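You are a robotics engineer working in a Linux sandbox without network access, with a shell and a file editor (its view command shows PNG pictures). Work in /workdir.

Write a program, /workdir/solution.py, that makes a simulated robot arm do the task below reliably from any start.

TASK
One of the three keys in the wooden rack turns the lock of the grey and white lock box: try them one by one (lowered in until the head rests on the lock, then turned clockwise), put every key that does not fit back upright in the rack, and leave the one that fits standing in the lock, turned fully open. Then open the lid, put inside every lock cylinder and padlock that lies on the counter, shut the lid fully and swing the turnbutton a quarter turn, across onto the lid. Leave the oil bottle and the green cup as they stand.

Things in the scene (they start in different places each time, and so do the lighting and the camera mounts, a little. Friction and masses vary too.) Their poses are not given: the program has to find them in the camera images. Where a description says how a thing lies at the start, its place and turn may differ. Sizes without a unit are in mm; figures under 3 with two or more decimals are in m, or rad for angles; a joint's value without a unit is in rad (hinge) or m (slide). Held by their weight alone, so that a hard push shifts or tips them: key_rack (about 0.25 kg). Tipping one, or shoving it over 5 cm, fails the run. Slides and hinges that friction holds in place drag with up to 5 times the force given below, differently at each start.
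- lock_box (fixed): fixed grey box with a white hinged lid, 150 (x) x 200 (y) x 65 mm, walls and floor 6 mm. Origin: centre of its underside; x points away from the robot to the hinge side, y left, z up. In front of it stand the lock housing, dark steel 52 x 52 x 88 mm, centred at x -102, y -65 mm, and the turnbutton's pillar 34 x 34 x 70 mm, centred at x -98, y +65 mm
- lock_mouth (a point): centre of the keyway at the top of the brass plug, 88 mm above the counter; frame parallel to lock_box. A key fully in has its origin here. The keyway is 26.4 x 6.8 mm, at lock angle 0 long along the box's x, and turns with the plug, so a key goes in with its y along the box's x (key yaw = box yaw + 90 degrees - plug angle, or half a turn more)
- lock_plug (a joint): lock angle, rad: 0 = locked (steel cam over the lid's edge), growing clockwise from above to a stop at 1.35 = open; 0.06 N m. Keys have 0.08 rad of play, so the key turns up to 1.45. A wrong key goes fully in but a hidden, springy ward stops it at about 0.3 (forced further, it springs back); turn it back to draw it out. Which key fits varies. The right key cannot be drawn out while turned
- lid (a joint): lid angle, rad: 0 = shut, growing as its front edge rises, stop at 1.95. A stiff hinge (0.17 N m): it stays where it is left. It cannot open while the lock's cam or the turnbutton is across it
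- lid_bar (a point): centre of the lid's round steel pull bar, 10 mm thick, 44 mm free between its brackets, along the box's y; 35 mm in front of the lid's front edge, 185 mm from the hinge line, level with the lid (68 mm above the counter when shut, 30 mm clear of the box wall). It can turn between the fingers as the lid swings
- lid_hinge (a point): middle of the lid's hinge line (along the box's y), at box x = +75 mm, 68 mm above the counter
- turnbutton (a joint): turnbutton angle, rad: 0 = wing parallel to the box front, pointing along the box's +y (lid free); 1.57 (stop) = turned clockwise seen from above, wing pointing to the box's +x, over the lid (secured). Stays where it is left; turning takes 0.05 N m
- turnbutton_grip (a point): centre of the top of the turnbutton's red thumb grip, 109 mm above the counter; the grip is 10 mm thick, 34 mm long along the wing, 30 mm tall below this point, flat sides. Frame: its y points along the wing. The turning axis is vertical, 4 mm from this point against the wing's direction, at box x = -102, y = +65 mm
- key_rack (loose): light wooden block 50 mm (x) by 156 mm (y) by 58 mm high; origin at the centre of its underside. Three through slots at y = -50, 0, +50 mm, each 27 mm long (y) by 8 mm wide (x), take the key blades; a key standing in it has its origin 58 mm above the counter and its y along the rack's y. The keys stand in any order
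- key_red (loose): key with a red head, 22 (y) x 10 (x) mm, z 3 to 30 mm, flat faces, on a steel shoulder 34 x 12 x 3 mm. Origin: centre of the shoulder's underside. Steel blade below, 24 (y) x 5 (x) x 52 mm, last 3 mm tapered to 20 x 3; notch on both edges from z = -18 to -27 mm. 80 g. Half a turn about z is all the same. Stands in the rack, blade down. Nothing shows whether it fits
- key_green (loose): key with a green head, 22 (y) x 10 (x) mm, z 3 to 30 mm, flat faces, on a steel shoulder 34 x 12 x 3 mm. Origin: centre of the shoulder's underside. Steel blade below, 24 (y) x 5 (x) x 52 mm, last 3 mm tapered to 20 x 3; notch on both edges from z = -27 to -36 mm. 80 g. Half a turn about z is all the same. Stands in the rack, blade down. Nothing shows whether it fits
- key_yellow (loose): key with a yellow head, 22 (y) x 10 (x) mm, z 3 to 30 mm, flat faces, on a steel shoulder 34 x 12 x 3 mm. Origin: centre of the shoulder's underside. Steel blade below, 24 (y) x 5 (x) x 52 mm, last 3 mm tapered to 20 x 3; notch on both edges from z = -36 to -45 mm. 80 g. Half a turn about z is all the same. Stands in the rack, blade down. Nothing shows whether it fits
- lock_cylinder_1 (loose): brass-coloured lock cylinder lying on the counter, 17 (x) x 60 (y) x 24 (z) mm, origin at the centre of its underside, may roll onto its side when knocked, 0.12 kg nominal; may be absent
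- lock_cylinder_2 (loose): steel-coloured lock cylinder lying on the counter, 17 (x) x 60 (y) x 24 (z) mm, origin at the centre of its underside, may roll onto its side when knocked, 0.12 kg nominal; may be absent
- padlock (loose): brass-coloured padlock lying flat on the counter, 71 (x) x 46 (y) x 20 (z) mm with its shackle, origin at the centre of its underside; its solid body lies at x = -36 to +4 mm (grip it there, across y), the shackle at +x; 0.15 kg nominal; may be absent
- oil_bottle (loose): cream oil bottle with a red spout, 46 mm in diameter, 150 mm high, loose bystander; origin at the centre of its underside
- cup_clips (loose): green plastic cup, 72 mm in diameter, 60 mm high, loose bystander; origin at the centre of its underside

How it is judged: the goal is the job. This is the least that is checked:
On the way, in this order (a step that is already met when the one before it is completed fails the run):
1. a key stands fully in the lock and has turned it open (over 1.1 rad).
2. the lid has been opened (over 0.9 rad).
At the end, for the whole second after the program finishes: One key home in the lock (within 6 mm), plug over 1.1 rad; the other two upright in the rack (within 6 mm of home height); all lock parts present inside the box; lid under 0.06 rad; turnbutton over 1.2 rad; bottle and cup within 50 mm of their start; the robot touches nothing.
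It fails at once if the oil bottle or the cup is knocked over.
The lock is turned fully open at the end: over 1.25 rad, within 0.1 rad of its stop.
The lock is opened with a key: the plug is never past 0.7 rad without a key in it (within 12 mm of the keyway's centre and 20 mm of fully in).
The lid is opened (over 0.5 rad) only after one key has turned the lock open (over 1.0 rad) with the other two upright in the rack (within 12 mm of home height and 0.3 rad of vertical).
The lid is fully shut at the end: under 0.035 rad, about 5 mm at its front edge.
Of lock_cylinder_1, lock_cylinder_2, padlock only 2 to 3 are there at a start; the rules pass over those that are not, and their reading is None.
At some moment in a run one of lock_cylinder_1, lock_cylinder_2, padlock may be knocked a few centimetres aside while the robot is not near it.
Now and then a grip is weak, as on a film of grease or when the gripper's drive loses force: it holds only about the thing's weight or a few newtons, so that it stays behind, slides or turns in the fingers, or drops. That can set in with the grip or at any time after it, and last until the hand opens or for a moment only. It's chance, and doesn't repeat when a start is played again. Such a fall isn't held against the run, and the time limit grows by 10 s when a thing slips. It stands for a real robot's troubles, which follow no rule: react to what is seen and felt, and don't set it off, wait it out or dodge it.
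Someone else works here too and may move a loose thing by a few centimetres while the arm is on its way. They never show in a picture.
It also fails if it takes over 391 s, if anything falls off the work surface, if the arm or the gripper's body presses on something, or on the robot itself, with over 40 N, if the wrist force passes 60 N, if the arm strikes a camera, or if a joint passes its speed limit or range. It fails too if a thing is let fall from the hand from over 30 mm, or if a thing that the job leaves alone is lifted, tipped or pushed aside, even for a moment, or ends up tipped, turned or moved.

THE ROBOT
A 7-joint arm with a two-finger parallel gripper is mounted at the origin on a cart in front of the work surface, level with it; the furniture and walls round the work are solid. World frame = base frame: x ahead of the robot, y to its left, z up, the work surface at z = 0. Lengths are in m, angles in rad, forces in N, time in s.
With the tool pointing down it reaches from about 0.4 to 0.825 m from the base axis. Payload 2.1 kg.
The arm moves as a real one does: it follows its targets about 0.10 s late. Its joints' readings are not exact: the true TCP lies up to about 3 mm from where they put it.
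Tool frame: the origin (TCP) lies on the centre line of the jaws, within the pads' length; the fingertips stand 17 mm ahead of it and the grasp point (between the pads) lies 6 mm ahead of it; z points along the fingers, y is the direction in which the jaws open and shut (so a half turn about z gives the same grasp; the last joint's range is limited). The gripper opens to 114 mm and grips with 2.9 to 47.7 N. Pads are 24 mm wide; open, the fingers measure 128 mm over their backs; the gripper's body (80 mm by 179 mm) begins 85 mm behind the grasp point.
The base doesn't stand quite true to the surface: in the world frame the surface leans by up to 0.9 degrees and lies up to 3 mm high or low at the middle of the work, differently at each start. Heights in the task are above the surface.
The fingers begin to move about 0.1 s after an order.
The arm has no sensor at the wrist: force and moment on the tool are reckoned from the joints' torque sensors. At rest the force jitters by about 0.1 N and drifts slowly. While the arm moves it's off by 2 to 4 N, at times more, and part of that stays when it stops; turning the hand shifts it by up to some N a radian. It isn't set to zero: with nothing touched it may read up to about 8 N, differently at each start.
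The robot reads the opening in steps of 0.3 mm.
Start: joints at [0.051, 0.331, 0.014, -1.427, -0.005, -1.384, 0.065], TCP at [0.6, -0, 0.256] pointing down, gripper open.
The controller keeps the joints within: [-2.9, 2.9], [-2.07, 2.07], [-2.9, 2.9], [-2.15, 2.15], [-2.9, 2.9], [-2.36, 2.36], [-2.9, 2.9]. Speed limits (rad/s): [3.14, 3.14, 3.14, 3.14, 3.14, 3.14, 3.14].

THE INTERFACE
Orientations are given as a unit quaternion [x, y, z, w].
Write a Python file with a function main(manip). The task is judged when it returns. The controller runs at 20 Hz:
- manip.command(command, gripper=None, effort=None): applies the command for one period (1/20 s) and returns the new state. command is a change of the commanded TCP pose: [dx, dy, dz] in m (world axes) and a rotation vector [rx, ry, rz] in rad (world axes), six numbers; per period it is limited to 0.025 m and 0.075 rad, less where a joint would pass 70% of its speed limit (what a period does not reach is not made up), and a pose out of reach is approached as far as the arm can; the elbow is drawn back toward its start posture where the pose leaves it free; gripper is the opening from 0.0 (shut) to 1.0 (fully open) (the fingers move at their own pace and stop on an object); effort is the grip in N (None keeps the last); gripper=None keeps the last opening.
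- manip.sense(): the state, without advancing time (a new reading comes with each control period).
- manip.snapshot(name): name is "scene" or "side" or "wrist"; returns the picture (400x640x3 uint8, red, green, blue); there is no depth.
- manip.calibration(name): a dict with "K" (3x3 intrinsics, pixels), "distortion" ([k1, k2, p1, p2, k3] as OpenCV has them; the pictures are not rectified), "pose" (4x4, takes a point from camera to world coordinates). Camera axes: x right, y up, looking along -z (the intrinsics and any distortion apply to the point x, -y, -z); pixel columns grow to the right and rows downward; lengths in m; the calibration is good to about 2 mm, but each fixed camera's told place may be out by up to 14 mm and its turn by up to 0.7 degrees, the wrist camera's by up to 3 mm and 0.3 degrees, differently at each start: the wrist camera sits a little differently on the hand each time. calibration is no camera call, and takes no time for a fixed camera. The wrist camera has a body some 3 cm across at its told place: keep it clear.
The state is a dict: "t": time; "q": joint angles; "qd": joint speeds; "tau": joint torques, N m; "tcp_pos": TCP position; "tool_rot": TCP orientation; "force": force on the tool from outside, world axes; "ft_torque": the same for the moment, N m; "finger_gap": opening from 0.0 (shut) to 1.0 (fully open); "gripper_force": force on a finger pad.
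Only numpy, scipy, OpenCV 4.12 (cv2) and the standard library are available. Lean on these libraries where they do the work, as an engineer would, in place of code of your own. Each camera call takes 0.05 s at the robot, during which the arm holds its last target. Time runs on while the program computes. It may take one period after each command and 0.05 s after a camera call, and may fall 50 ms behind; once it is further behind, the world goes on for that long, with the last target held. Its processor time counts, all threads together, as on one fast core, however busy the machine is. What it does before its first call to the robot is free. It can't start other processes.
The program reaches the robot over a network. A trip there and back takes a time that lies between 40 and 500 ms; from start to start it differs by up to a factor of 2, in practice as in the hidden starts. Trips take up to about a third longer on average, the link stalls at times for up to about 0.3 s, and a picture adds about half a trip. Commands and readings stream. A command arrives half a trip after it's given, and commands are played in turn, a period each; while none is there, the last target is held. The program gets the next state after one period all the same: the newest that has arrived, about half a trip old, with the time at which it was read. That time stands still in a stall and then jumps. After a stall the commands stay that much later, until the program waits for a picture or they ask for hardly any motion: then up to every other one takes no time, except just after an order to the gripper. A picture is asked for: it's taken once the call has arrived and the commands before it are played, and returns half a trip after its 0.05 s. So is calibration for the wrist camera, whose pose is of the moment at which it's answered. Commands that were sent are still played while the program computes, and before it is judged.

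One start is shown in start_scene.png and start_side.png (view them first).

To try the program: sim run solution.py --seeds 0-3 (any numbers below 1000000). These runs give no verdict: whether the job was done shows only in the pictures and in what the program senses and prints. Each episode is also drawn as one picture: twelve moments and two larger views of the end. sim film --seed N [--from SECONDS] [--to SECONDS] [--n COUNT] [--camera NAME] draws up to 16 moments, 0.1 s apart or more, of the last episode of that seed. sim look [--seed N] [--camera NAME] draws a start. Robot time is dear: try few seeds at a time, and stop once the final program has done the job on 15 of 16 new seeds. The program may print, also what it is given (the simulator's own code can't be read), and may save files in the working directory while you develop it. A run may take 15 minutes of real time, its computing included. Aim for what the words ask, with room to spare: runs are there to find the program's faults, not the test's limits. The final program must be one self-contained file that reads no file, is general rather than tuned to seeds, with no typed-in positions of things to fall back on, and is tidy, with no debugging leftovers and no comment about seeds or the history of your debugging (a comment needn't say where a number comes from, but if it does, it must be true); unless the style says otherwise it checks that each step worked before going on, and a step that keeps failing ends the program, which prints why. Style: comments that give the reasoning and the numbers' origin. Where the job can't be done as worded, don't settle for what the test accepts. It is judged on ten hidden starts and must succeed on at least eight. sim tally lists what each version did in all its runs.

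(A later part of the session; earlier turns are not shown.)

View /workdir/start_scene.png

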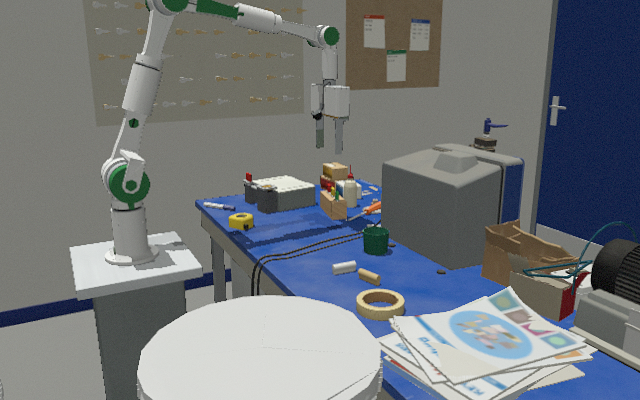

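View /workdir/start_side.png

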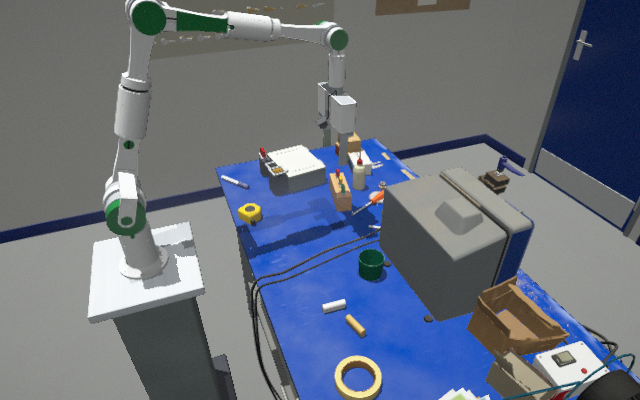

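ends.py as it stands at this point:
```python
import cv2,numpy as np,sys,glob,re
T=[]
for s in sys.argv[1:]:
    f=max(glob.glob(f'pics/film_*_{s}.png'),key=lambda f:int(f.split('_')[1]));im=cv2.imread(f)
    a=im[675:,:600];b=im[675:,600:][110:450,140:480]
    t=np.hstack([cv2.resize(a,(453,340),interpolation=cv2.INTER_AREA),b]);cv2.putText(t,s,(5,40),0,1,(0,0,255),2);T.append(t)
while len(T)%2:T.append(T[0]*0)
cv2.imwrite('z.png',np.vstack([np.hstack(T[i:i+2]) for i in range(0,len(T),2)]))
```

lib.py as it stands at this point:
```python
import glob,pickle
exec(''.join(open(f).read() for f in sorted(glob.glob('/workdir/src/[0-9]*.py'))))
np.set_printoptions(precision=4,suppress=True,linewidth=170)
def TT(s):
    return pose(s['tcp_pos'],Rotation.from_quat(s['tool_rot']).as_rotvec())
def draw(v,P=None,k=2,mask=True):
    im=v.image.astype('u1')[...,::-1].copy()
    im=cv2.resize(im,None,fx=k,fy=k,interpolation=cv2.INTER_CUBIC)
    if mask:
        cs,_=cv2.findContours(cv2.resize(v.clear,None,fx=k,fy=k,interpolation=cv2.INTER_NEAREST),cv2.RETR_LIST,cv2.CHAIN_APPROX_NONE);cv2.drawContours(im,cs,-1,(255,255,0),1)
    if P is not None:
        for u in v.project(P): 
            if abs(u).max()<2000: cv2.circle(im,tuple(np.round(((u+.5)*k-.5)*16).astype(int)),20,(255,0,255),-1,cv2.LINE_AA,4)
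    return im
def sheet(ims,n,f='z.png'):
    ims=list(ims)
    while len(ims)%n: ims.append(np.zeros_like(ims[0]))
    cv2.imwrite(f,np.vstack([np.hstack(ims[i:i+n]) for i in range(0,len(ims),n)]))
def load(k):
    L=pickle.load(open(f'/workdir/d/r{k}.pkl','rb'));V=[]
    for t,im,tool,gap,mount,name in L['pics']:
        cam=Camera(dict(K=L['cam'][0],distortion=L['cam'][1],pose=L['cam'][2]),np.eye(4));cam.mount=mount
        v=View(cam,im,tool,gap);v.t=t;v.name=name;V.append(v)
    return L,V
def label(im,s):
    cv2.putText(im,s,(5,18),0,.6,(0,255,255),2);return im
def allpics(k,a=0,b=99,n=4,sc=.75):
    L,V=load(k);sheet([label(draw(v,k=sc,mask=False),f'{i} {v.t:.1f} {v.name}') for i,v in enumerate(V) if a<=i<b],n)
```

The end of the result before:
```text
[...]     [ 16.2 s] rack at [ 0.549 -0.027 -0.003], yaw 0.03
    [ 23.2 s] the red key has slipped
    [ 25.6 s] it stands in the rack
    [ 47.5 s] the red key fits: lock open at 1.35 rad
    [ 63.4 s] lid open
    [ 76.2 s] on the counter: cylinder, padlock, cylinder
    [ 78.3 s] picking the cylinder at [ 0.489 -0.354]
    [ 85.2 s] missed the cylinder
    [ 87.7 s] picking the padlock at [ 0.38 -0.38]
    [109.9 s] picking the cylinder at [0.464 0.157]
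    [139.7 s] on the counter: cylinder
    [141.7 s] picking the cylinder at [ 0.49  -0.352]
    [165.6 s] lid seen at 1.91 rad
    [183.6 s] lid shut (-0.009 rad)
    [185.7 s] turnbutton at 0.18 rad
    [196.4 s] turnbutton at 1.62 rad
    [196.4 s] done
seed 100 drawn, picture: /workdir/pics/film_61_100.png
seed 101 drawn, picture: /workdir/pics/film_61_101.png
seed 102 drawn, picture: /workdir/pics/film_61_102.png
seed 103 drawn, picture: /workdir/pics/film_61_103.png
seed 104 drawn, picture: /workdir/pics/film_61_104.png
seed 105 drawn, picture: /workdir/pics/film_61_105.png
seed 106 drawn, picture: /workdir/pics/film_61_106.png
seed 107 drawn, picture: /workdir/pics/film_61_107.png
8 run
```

```bash
cd /workdir && python3 ends.py 100 101 102 103 104 105 106 107; sim film --seed 102 --from 34 --to 80 --n 16 --camera wrist; sim film --seed 107 --from 156 --to 164 --n 12 --camera wrist;  sim run run.py --seeds 102,106
```

View /workdir/z.png

View /workdir/pics/part_7_102.png

View /workdir/pics/part_8_107.png

```text
picture: /workdir/pics/part_7_102.png
picture: /workdir/pics/part_8_107.png
seed 102: ran (222.86 s, 0.88 s of it while the program computed)
  peaks (forces smoothed over 0.04 s; joint_speed as a share of its limit): {'wrist_N': 23.18, 'joint_speed': 0.59}; upsets: ['padlock knocked at 11.6 s', 'lock_cylinder_2 was moved 26 mm at 146.5 s']
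  printed:
    [ 13.1 s] box at [ 0.56   0.291 -0.002], yaw -0.08
    [ 17.1 s] rack at [ 0.499  0.02  -0.004], yaw -0.22
            feel lower_key 34.0 dist 67.0 59.5
            feel lower_key 51.0 dist 67.0 58.3
    [ 53.6 s] the red key doesn't fit and is back in the rack
            feel lower_key 69.6 dist 67.0 59.5
            feel lower_key 86.7 dist 67.0 60.9
    [ 89.3 s] the green key doesn't fit and is back in the rack
            feel lower_key 105.9 dist 67.0 59.3
    [114.0 s] the yellow key fits: lock open at 1.35 rad
    [130.9 s] lid open
    [145.7 s] on the counter: cylinder
    [149.2 s] picking the cylinder at [ 0.376 -0.355]
            feel pick_up 156.8 dist 40.0 28.8
            feel place_part 167.7 dist 43.0 30.1
    [183.9 s] on the counter: nothing
    [183.9 s] fewer than two parts were stowed; another may have fallen
            feel shut_lid 202.5 dist 18.0 None
    [207.9 s] lid shut (-0.007 rad)
    [210.5 s] turnbutton at 0.30 rad
    [221.3 s] turnbutton at 1.59 rad
    [221.3 s] done
    log 50
seed 106: ran (52.7 s, 0.96 s of it while the program computed)
  peaks (forces smoothed over 0.04 s; joint_speed as a share of its limit): {'wrist_N': 3.24, 'joint_speed': 0.52}; upsets: ['lock_cylinder_1 knocked at 48.2 s']
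  printed:
    [ 13.2 s] box at [0.54  0.335 0.003], yaw -0.01
    [ 17.2 s] rack at [0.602 0.076 0.001], yaw -0.27
    [ 19.9 s] the green key has slipped
    [ 34.2 s] it lies at [0.613 0.109 0.075]
    [ 51.0 s] giving up: there is no free place to lay the key
    log 49
seed 102 drawn, picture: /workdir/pics/film_63_102.png
seed 106 drawn, picture: /workdir/pics/film_63_106.png
2 run
```

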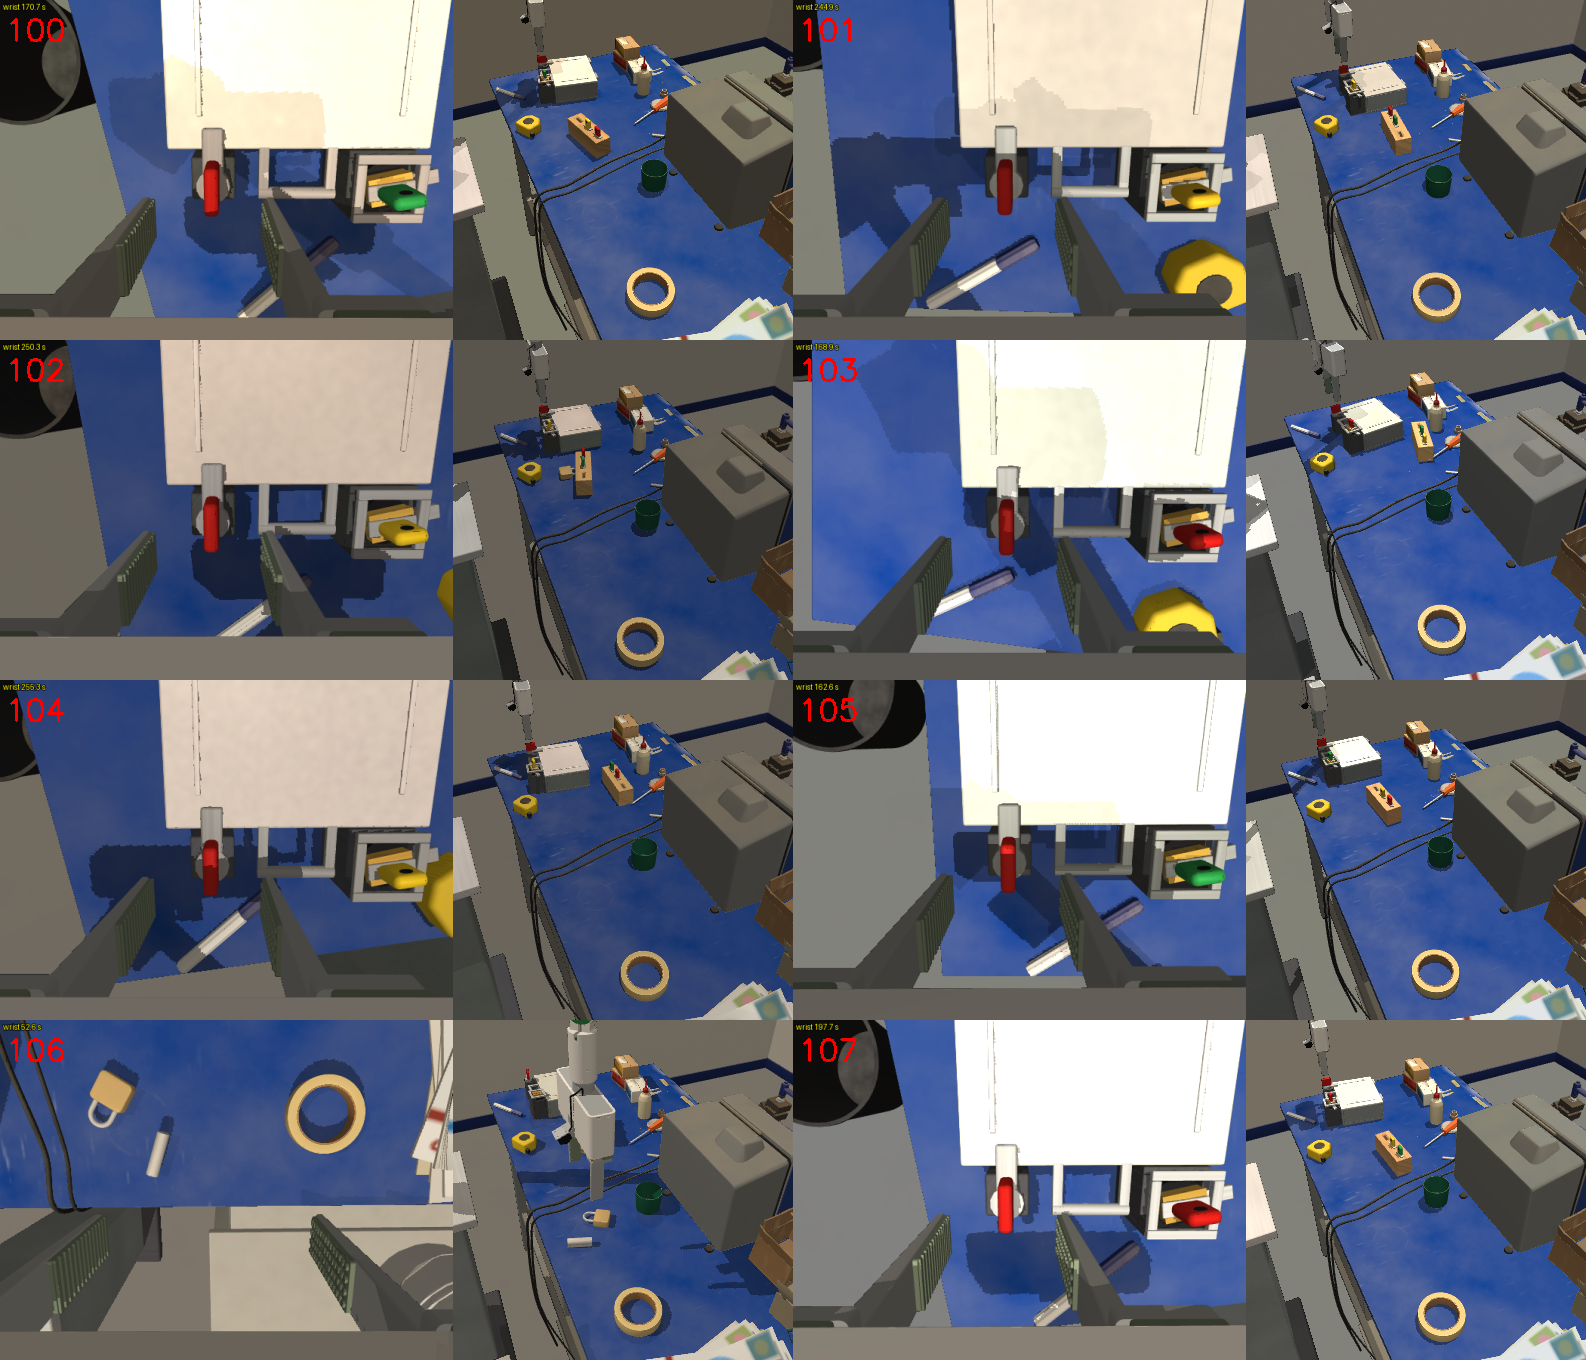

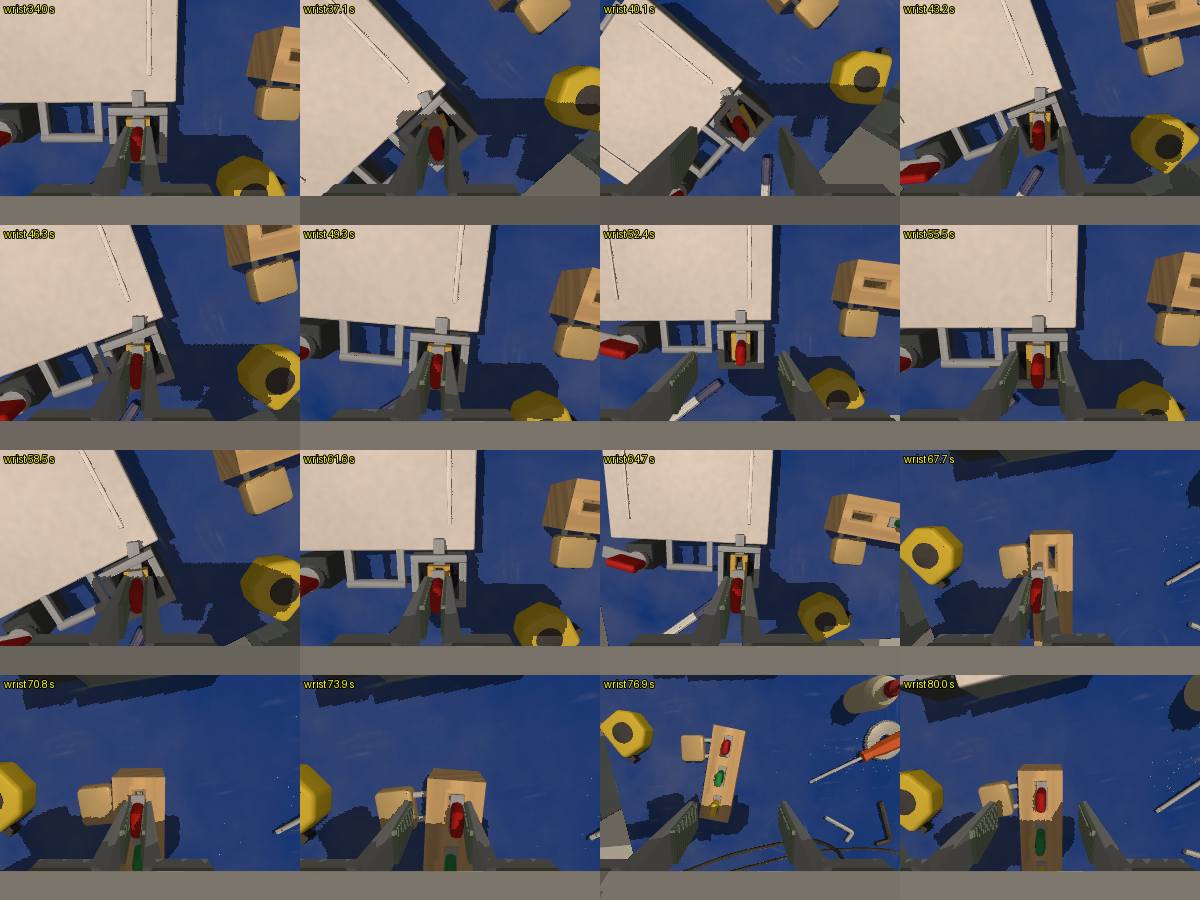

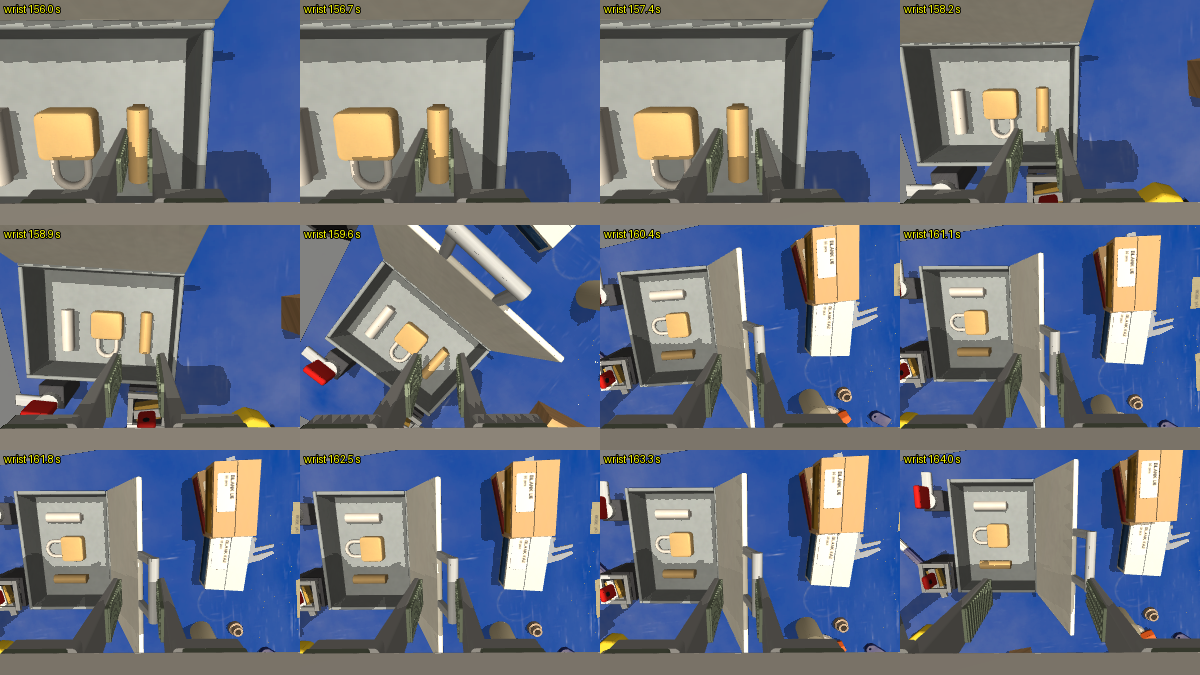

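```bash
cd /workdir && python3 -c "
from lib import *
L,V=load(50);L,W=load(49)
print([(i,v.name) for i,v in enumerate(V)])
def rk(V):
    for v in V[1:4]: v.camera=V[0].camera
    b=find_box(V[0]);b,_=calibrate_on_box(V[:4],b);return b,find_rack(V[4],b)
b,r=rk(V);b2,r2=rk(W)
ims=[label(draw(V[i],moved(rack_edges(r,V[i]),r).points if i in(4,5,7) else None,k=1),'102 %d'%i) for i in (0,4,5,7,16,17)]+[label(draw(W[i],moved(rack_edges(r2,W[i]),r2).points,k=1),'106 %d'%i) for i in (4,5,6)]
sheet(ims,3)
"
```

View /workdir/z.png

```text
[(0, 'look_from'), (1, 'survey_box'), (2, 'survey_box'), (3, 'survey_box'), (4, 'survey_rack'), (5, 'look_at_slot'), (6, 'put_in_lock'), (7, 'look_at_slot'), (8, 'look_at_slot'), (9, 'look_at_slot'), (10, 'put_in_lock'), (11, 'look_at_slot'), (12, 'look_at_slot'), (13, 'look_at_slot'), (14, 'put_in_lock'), (15, 'look_at_lock'), (16, 'look_from'), (17, 'look_from'), (18, 'look_from'), (19, 'look_from'), (20, 'look_from'), (21, 'look_from'), (22, 'look_from'), (23, 'look_from'), (24, 'look_from'), (25, 'look_from'), (26, 'look_from'), (27, 'look_from'), (28, 'shut_lid'), (29, 'turn_button'), (30, 'turn_button')]
```

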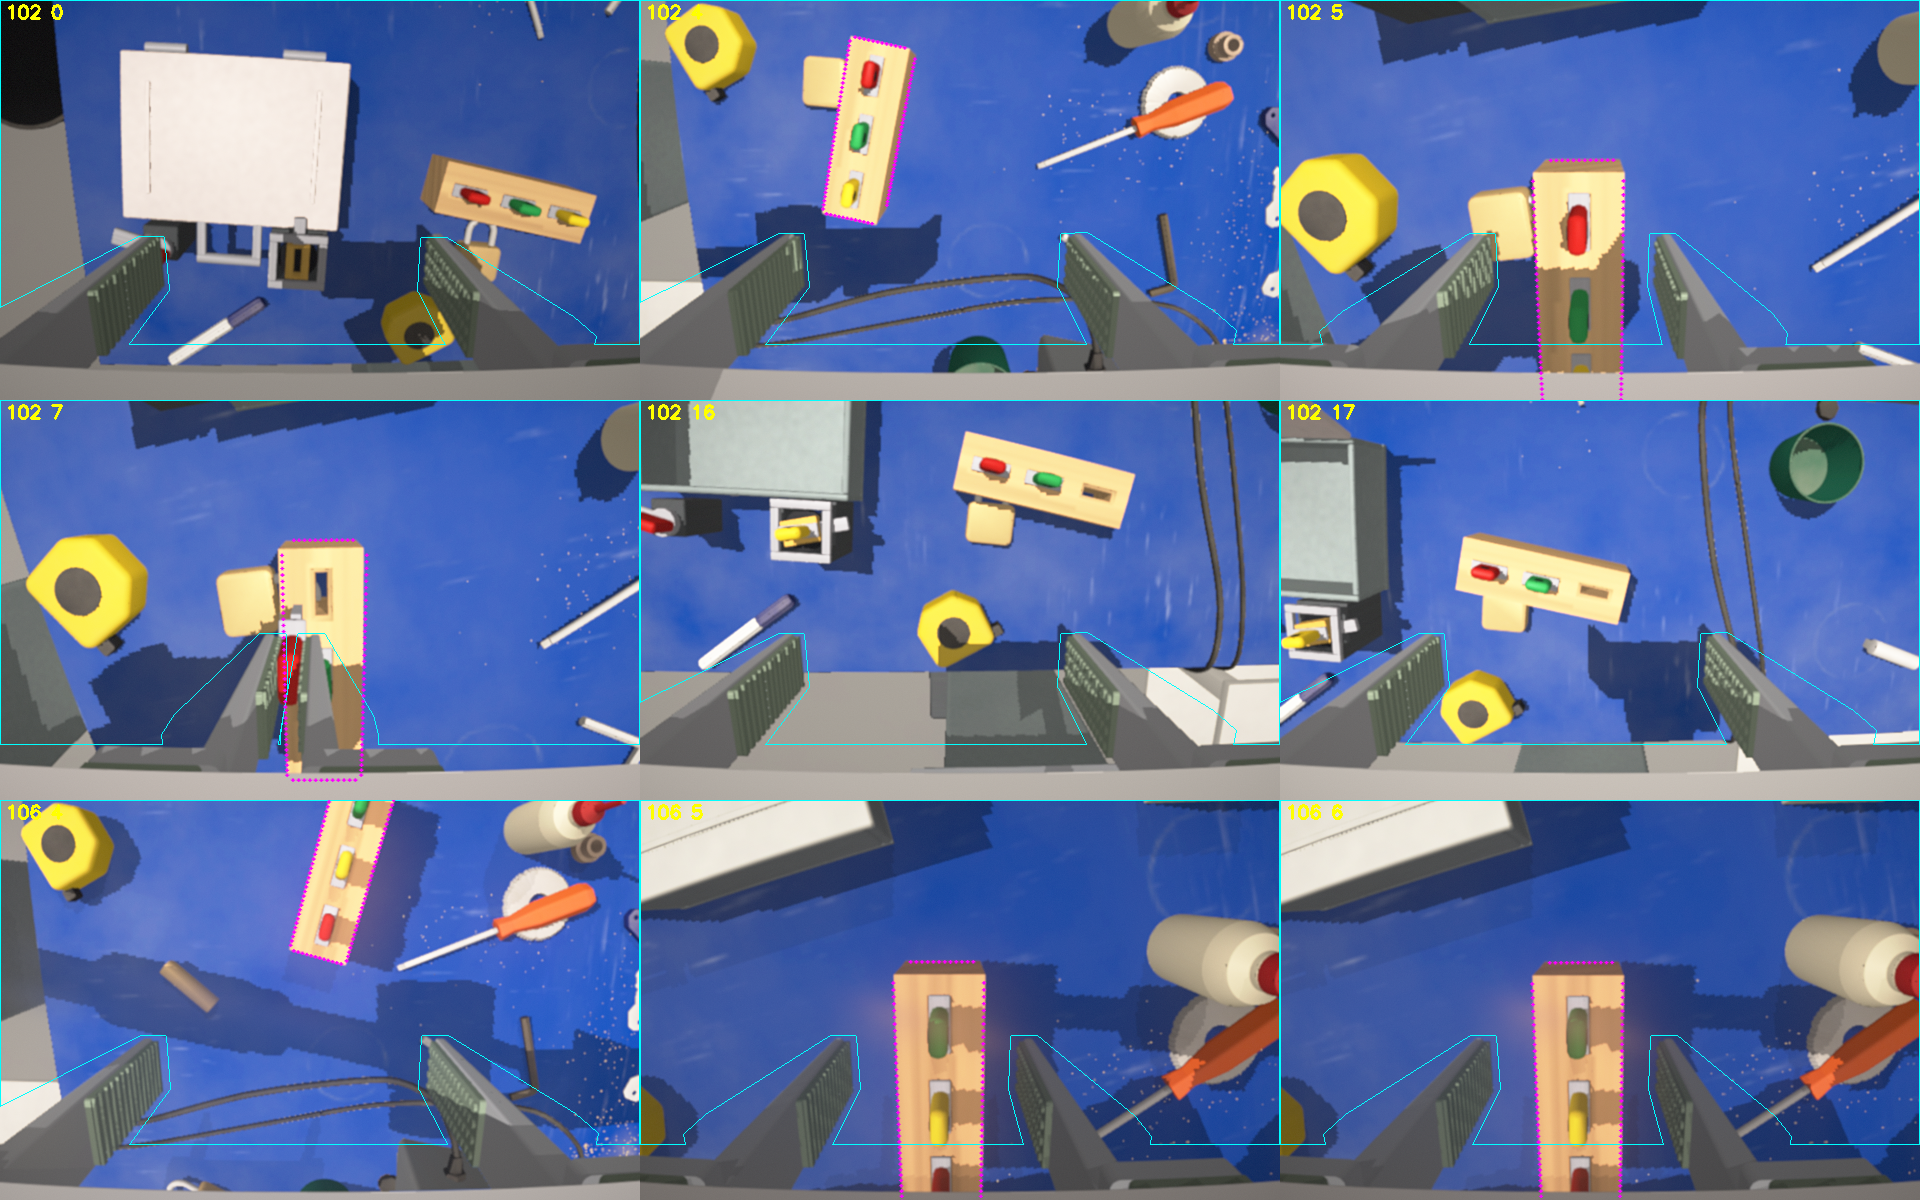

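```bash
cd /workdir && cat > t28.py <<'EOF'
from lib import *
import sys
for k in map(int,sys.argv[1:]):
    L,V=load(k)
    for v in V[1:4]: v.camera=V[0].camera
    b=find_box(V[0]);b,_=calibrate_on_box(V[:4],b);rack=None;o=[]
    for v in V[4:7]:
        if rack is None: rack=find_rack(v,b)
    for v in V:
        if v.name=='look_at_slot' and v.gap>.05:
            r=fit_rack(v,b,rack,(6,3,2))
            if r is None: continue
            rack=r;s=min(SLOTS,key=lambda s:apart(key_in_rack(rack,s),v.tool));f=centred_on_key(v,key_in_rack(rack,s))
        elif v.name=='look_at_lock': f=key_in_lock(b,plug_angle(v,b,1.35) or 0)
        else: continue
        low, high = np.array(KEY_HEAD)
        head = v.outline(apply(f, corners(low + 0.002, high - 0.002))) & v.clear > 0
        px=v.image[head][None];h=np.median(cv2.cvtColor(px.astype('u1'),cv2.COLOR_RGB2HSV)[0],0)
        sc={p:painted(px,p).mean() for p in('red','green','yellow')};p=max(sc,key=sc.get)
        o.append('%s%.2f(%d,%d)'%(p[0],sc[p],h[0],h[1]))
    print(k,*o)
EOF
python3 t28.py $(seq 26 50)
```

```text
26 r1.00(2,172) r0.78(0,154)
27 y1.00(22,189) y1.00(22,189) g1.00(55,104) g1.00(55,103) r1.00(0,171) r0.96(1,166)
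28 y0.99(22,188) y1.00(22,189) r1.00(2,182) r0.99(2,182) g0.87(54,108) g0.96(66,147)
29 g1.00(68,182) g1.00(68,182) r0.99(1,221) r1.00(1,221) y1.00(23,216) y0.96(23,218)
30 r1.00(2,172) r0.78(0,154)
31 y1.00(21,182) y0.96(21,180)
32 r0.99(2,200) r0.99(1,212)
33 g0.99(61,118) g0.99(61,118) r1.00(2,190) r0.99(0,183)
34 y1.00(21,182) y0.96(21,179)
35 r0.99(2,200) r1.00(1,213)
36 r1.00(2,172) r0.79(0,154)
37 r1.00(1,212) r1.00(1,212) y1.00(23,207)
38 y0.99(21,182) y0.96(21,179)
39 r1.00(1,223) r0.99(1,222) g1.00(66,178) g0.99(66,178) y1.00(23,214) y1.00(23,219)
40 y0.99(22,188) y0.94(22,189) r0.99(2,182) r1.00(2,182) g0.84(54,109) g0.96(66,149)
41 y1.00(25,196) y0.98(25,196)
42 r1.00(1,212) r1.00(1,211) y1.00(23,207) y1.00(23,207) g1.00(67,168) g1.00(66,177)
43 g1.00(68,167) g0.99(68,167) y1.00(22,209) y1.00(22,209) y1.00(22,209) y1.00(22,209) r1.00(1,209) r0.98(1,219)
44 y1.00(22,189) y0.98(22,186) y0.96(22,188) y0.95(22,182) y1.00(22,189) g0.99(55,104) g0.99(55,104) r1.00(0,172) r0.98(1,166)
45 r1.00(1,216) r0.99(1,217) g1.00(67,171) g0.99(67,171) y1.00(26,207) y0.99(23,215)
46 r1.00(1,224) r1.00(1,224) g0.99(68,179) g0.99(68,183)
47 r0.99(1,222) r0.95(1,222)
48 r1.00(1,220) r0.98(1,219) r0.99(1,220) r1.00(1,220) g1.00(66,173) g0.99(66,175)
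49 g0.10(33,87) g0.10(32,85) r0.00(16,28)
50 r0.99(1,212) r0.99(1,212) g0.98(67,170) g0.99(67,171) y1.00(28,200) y0.97(24,210)
```

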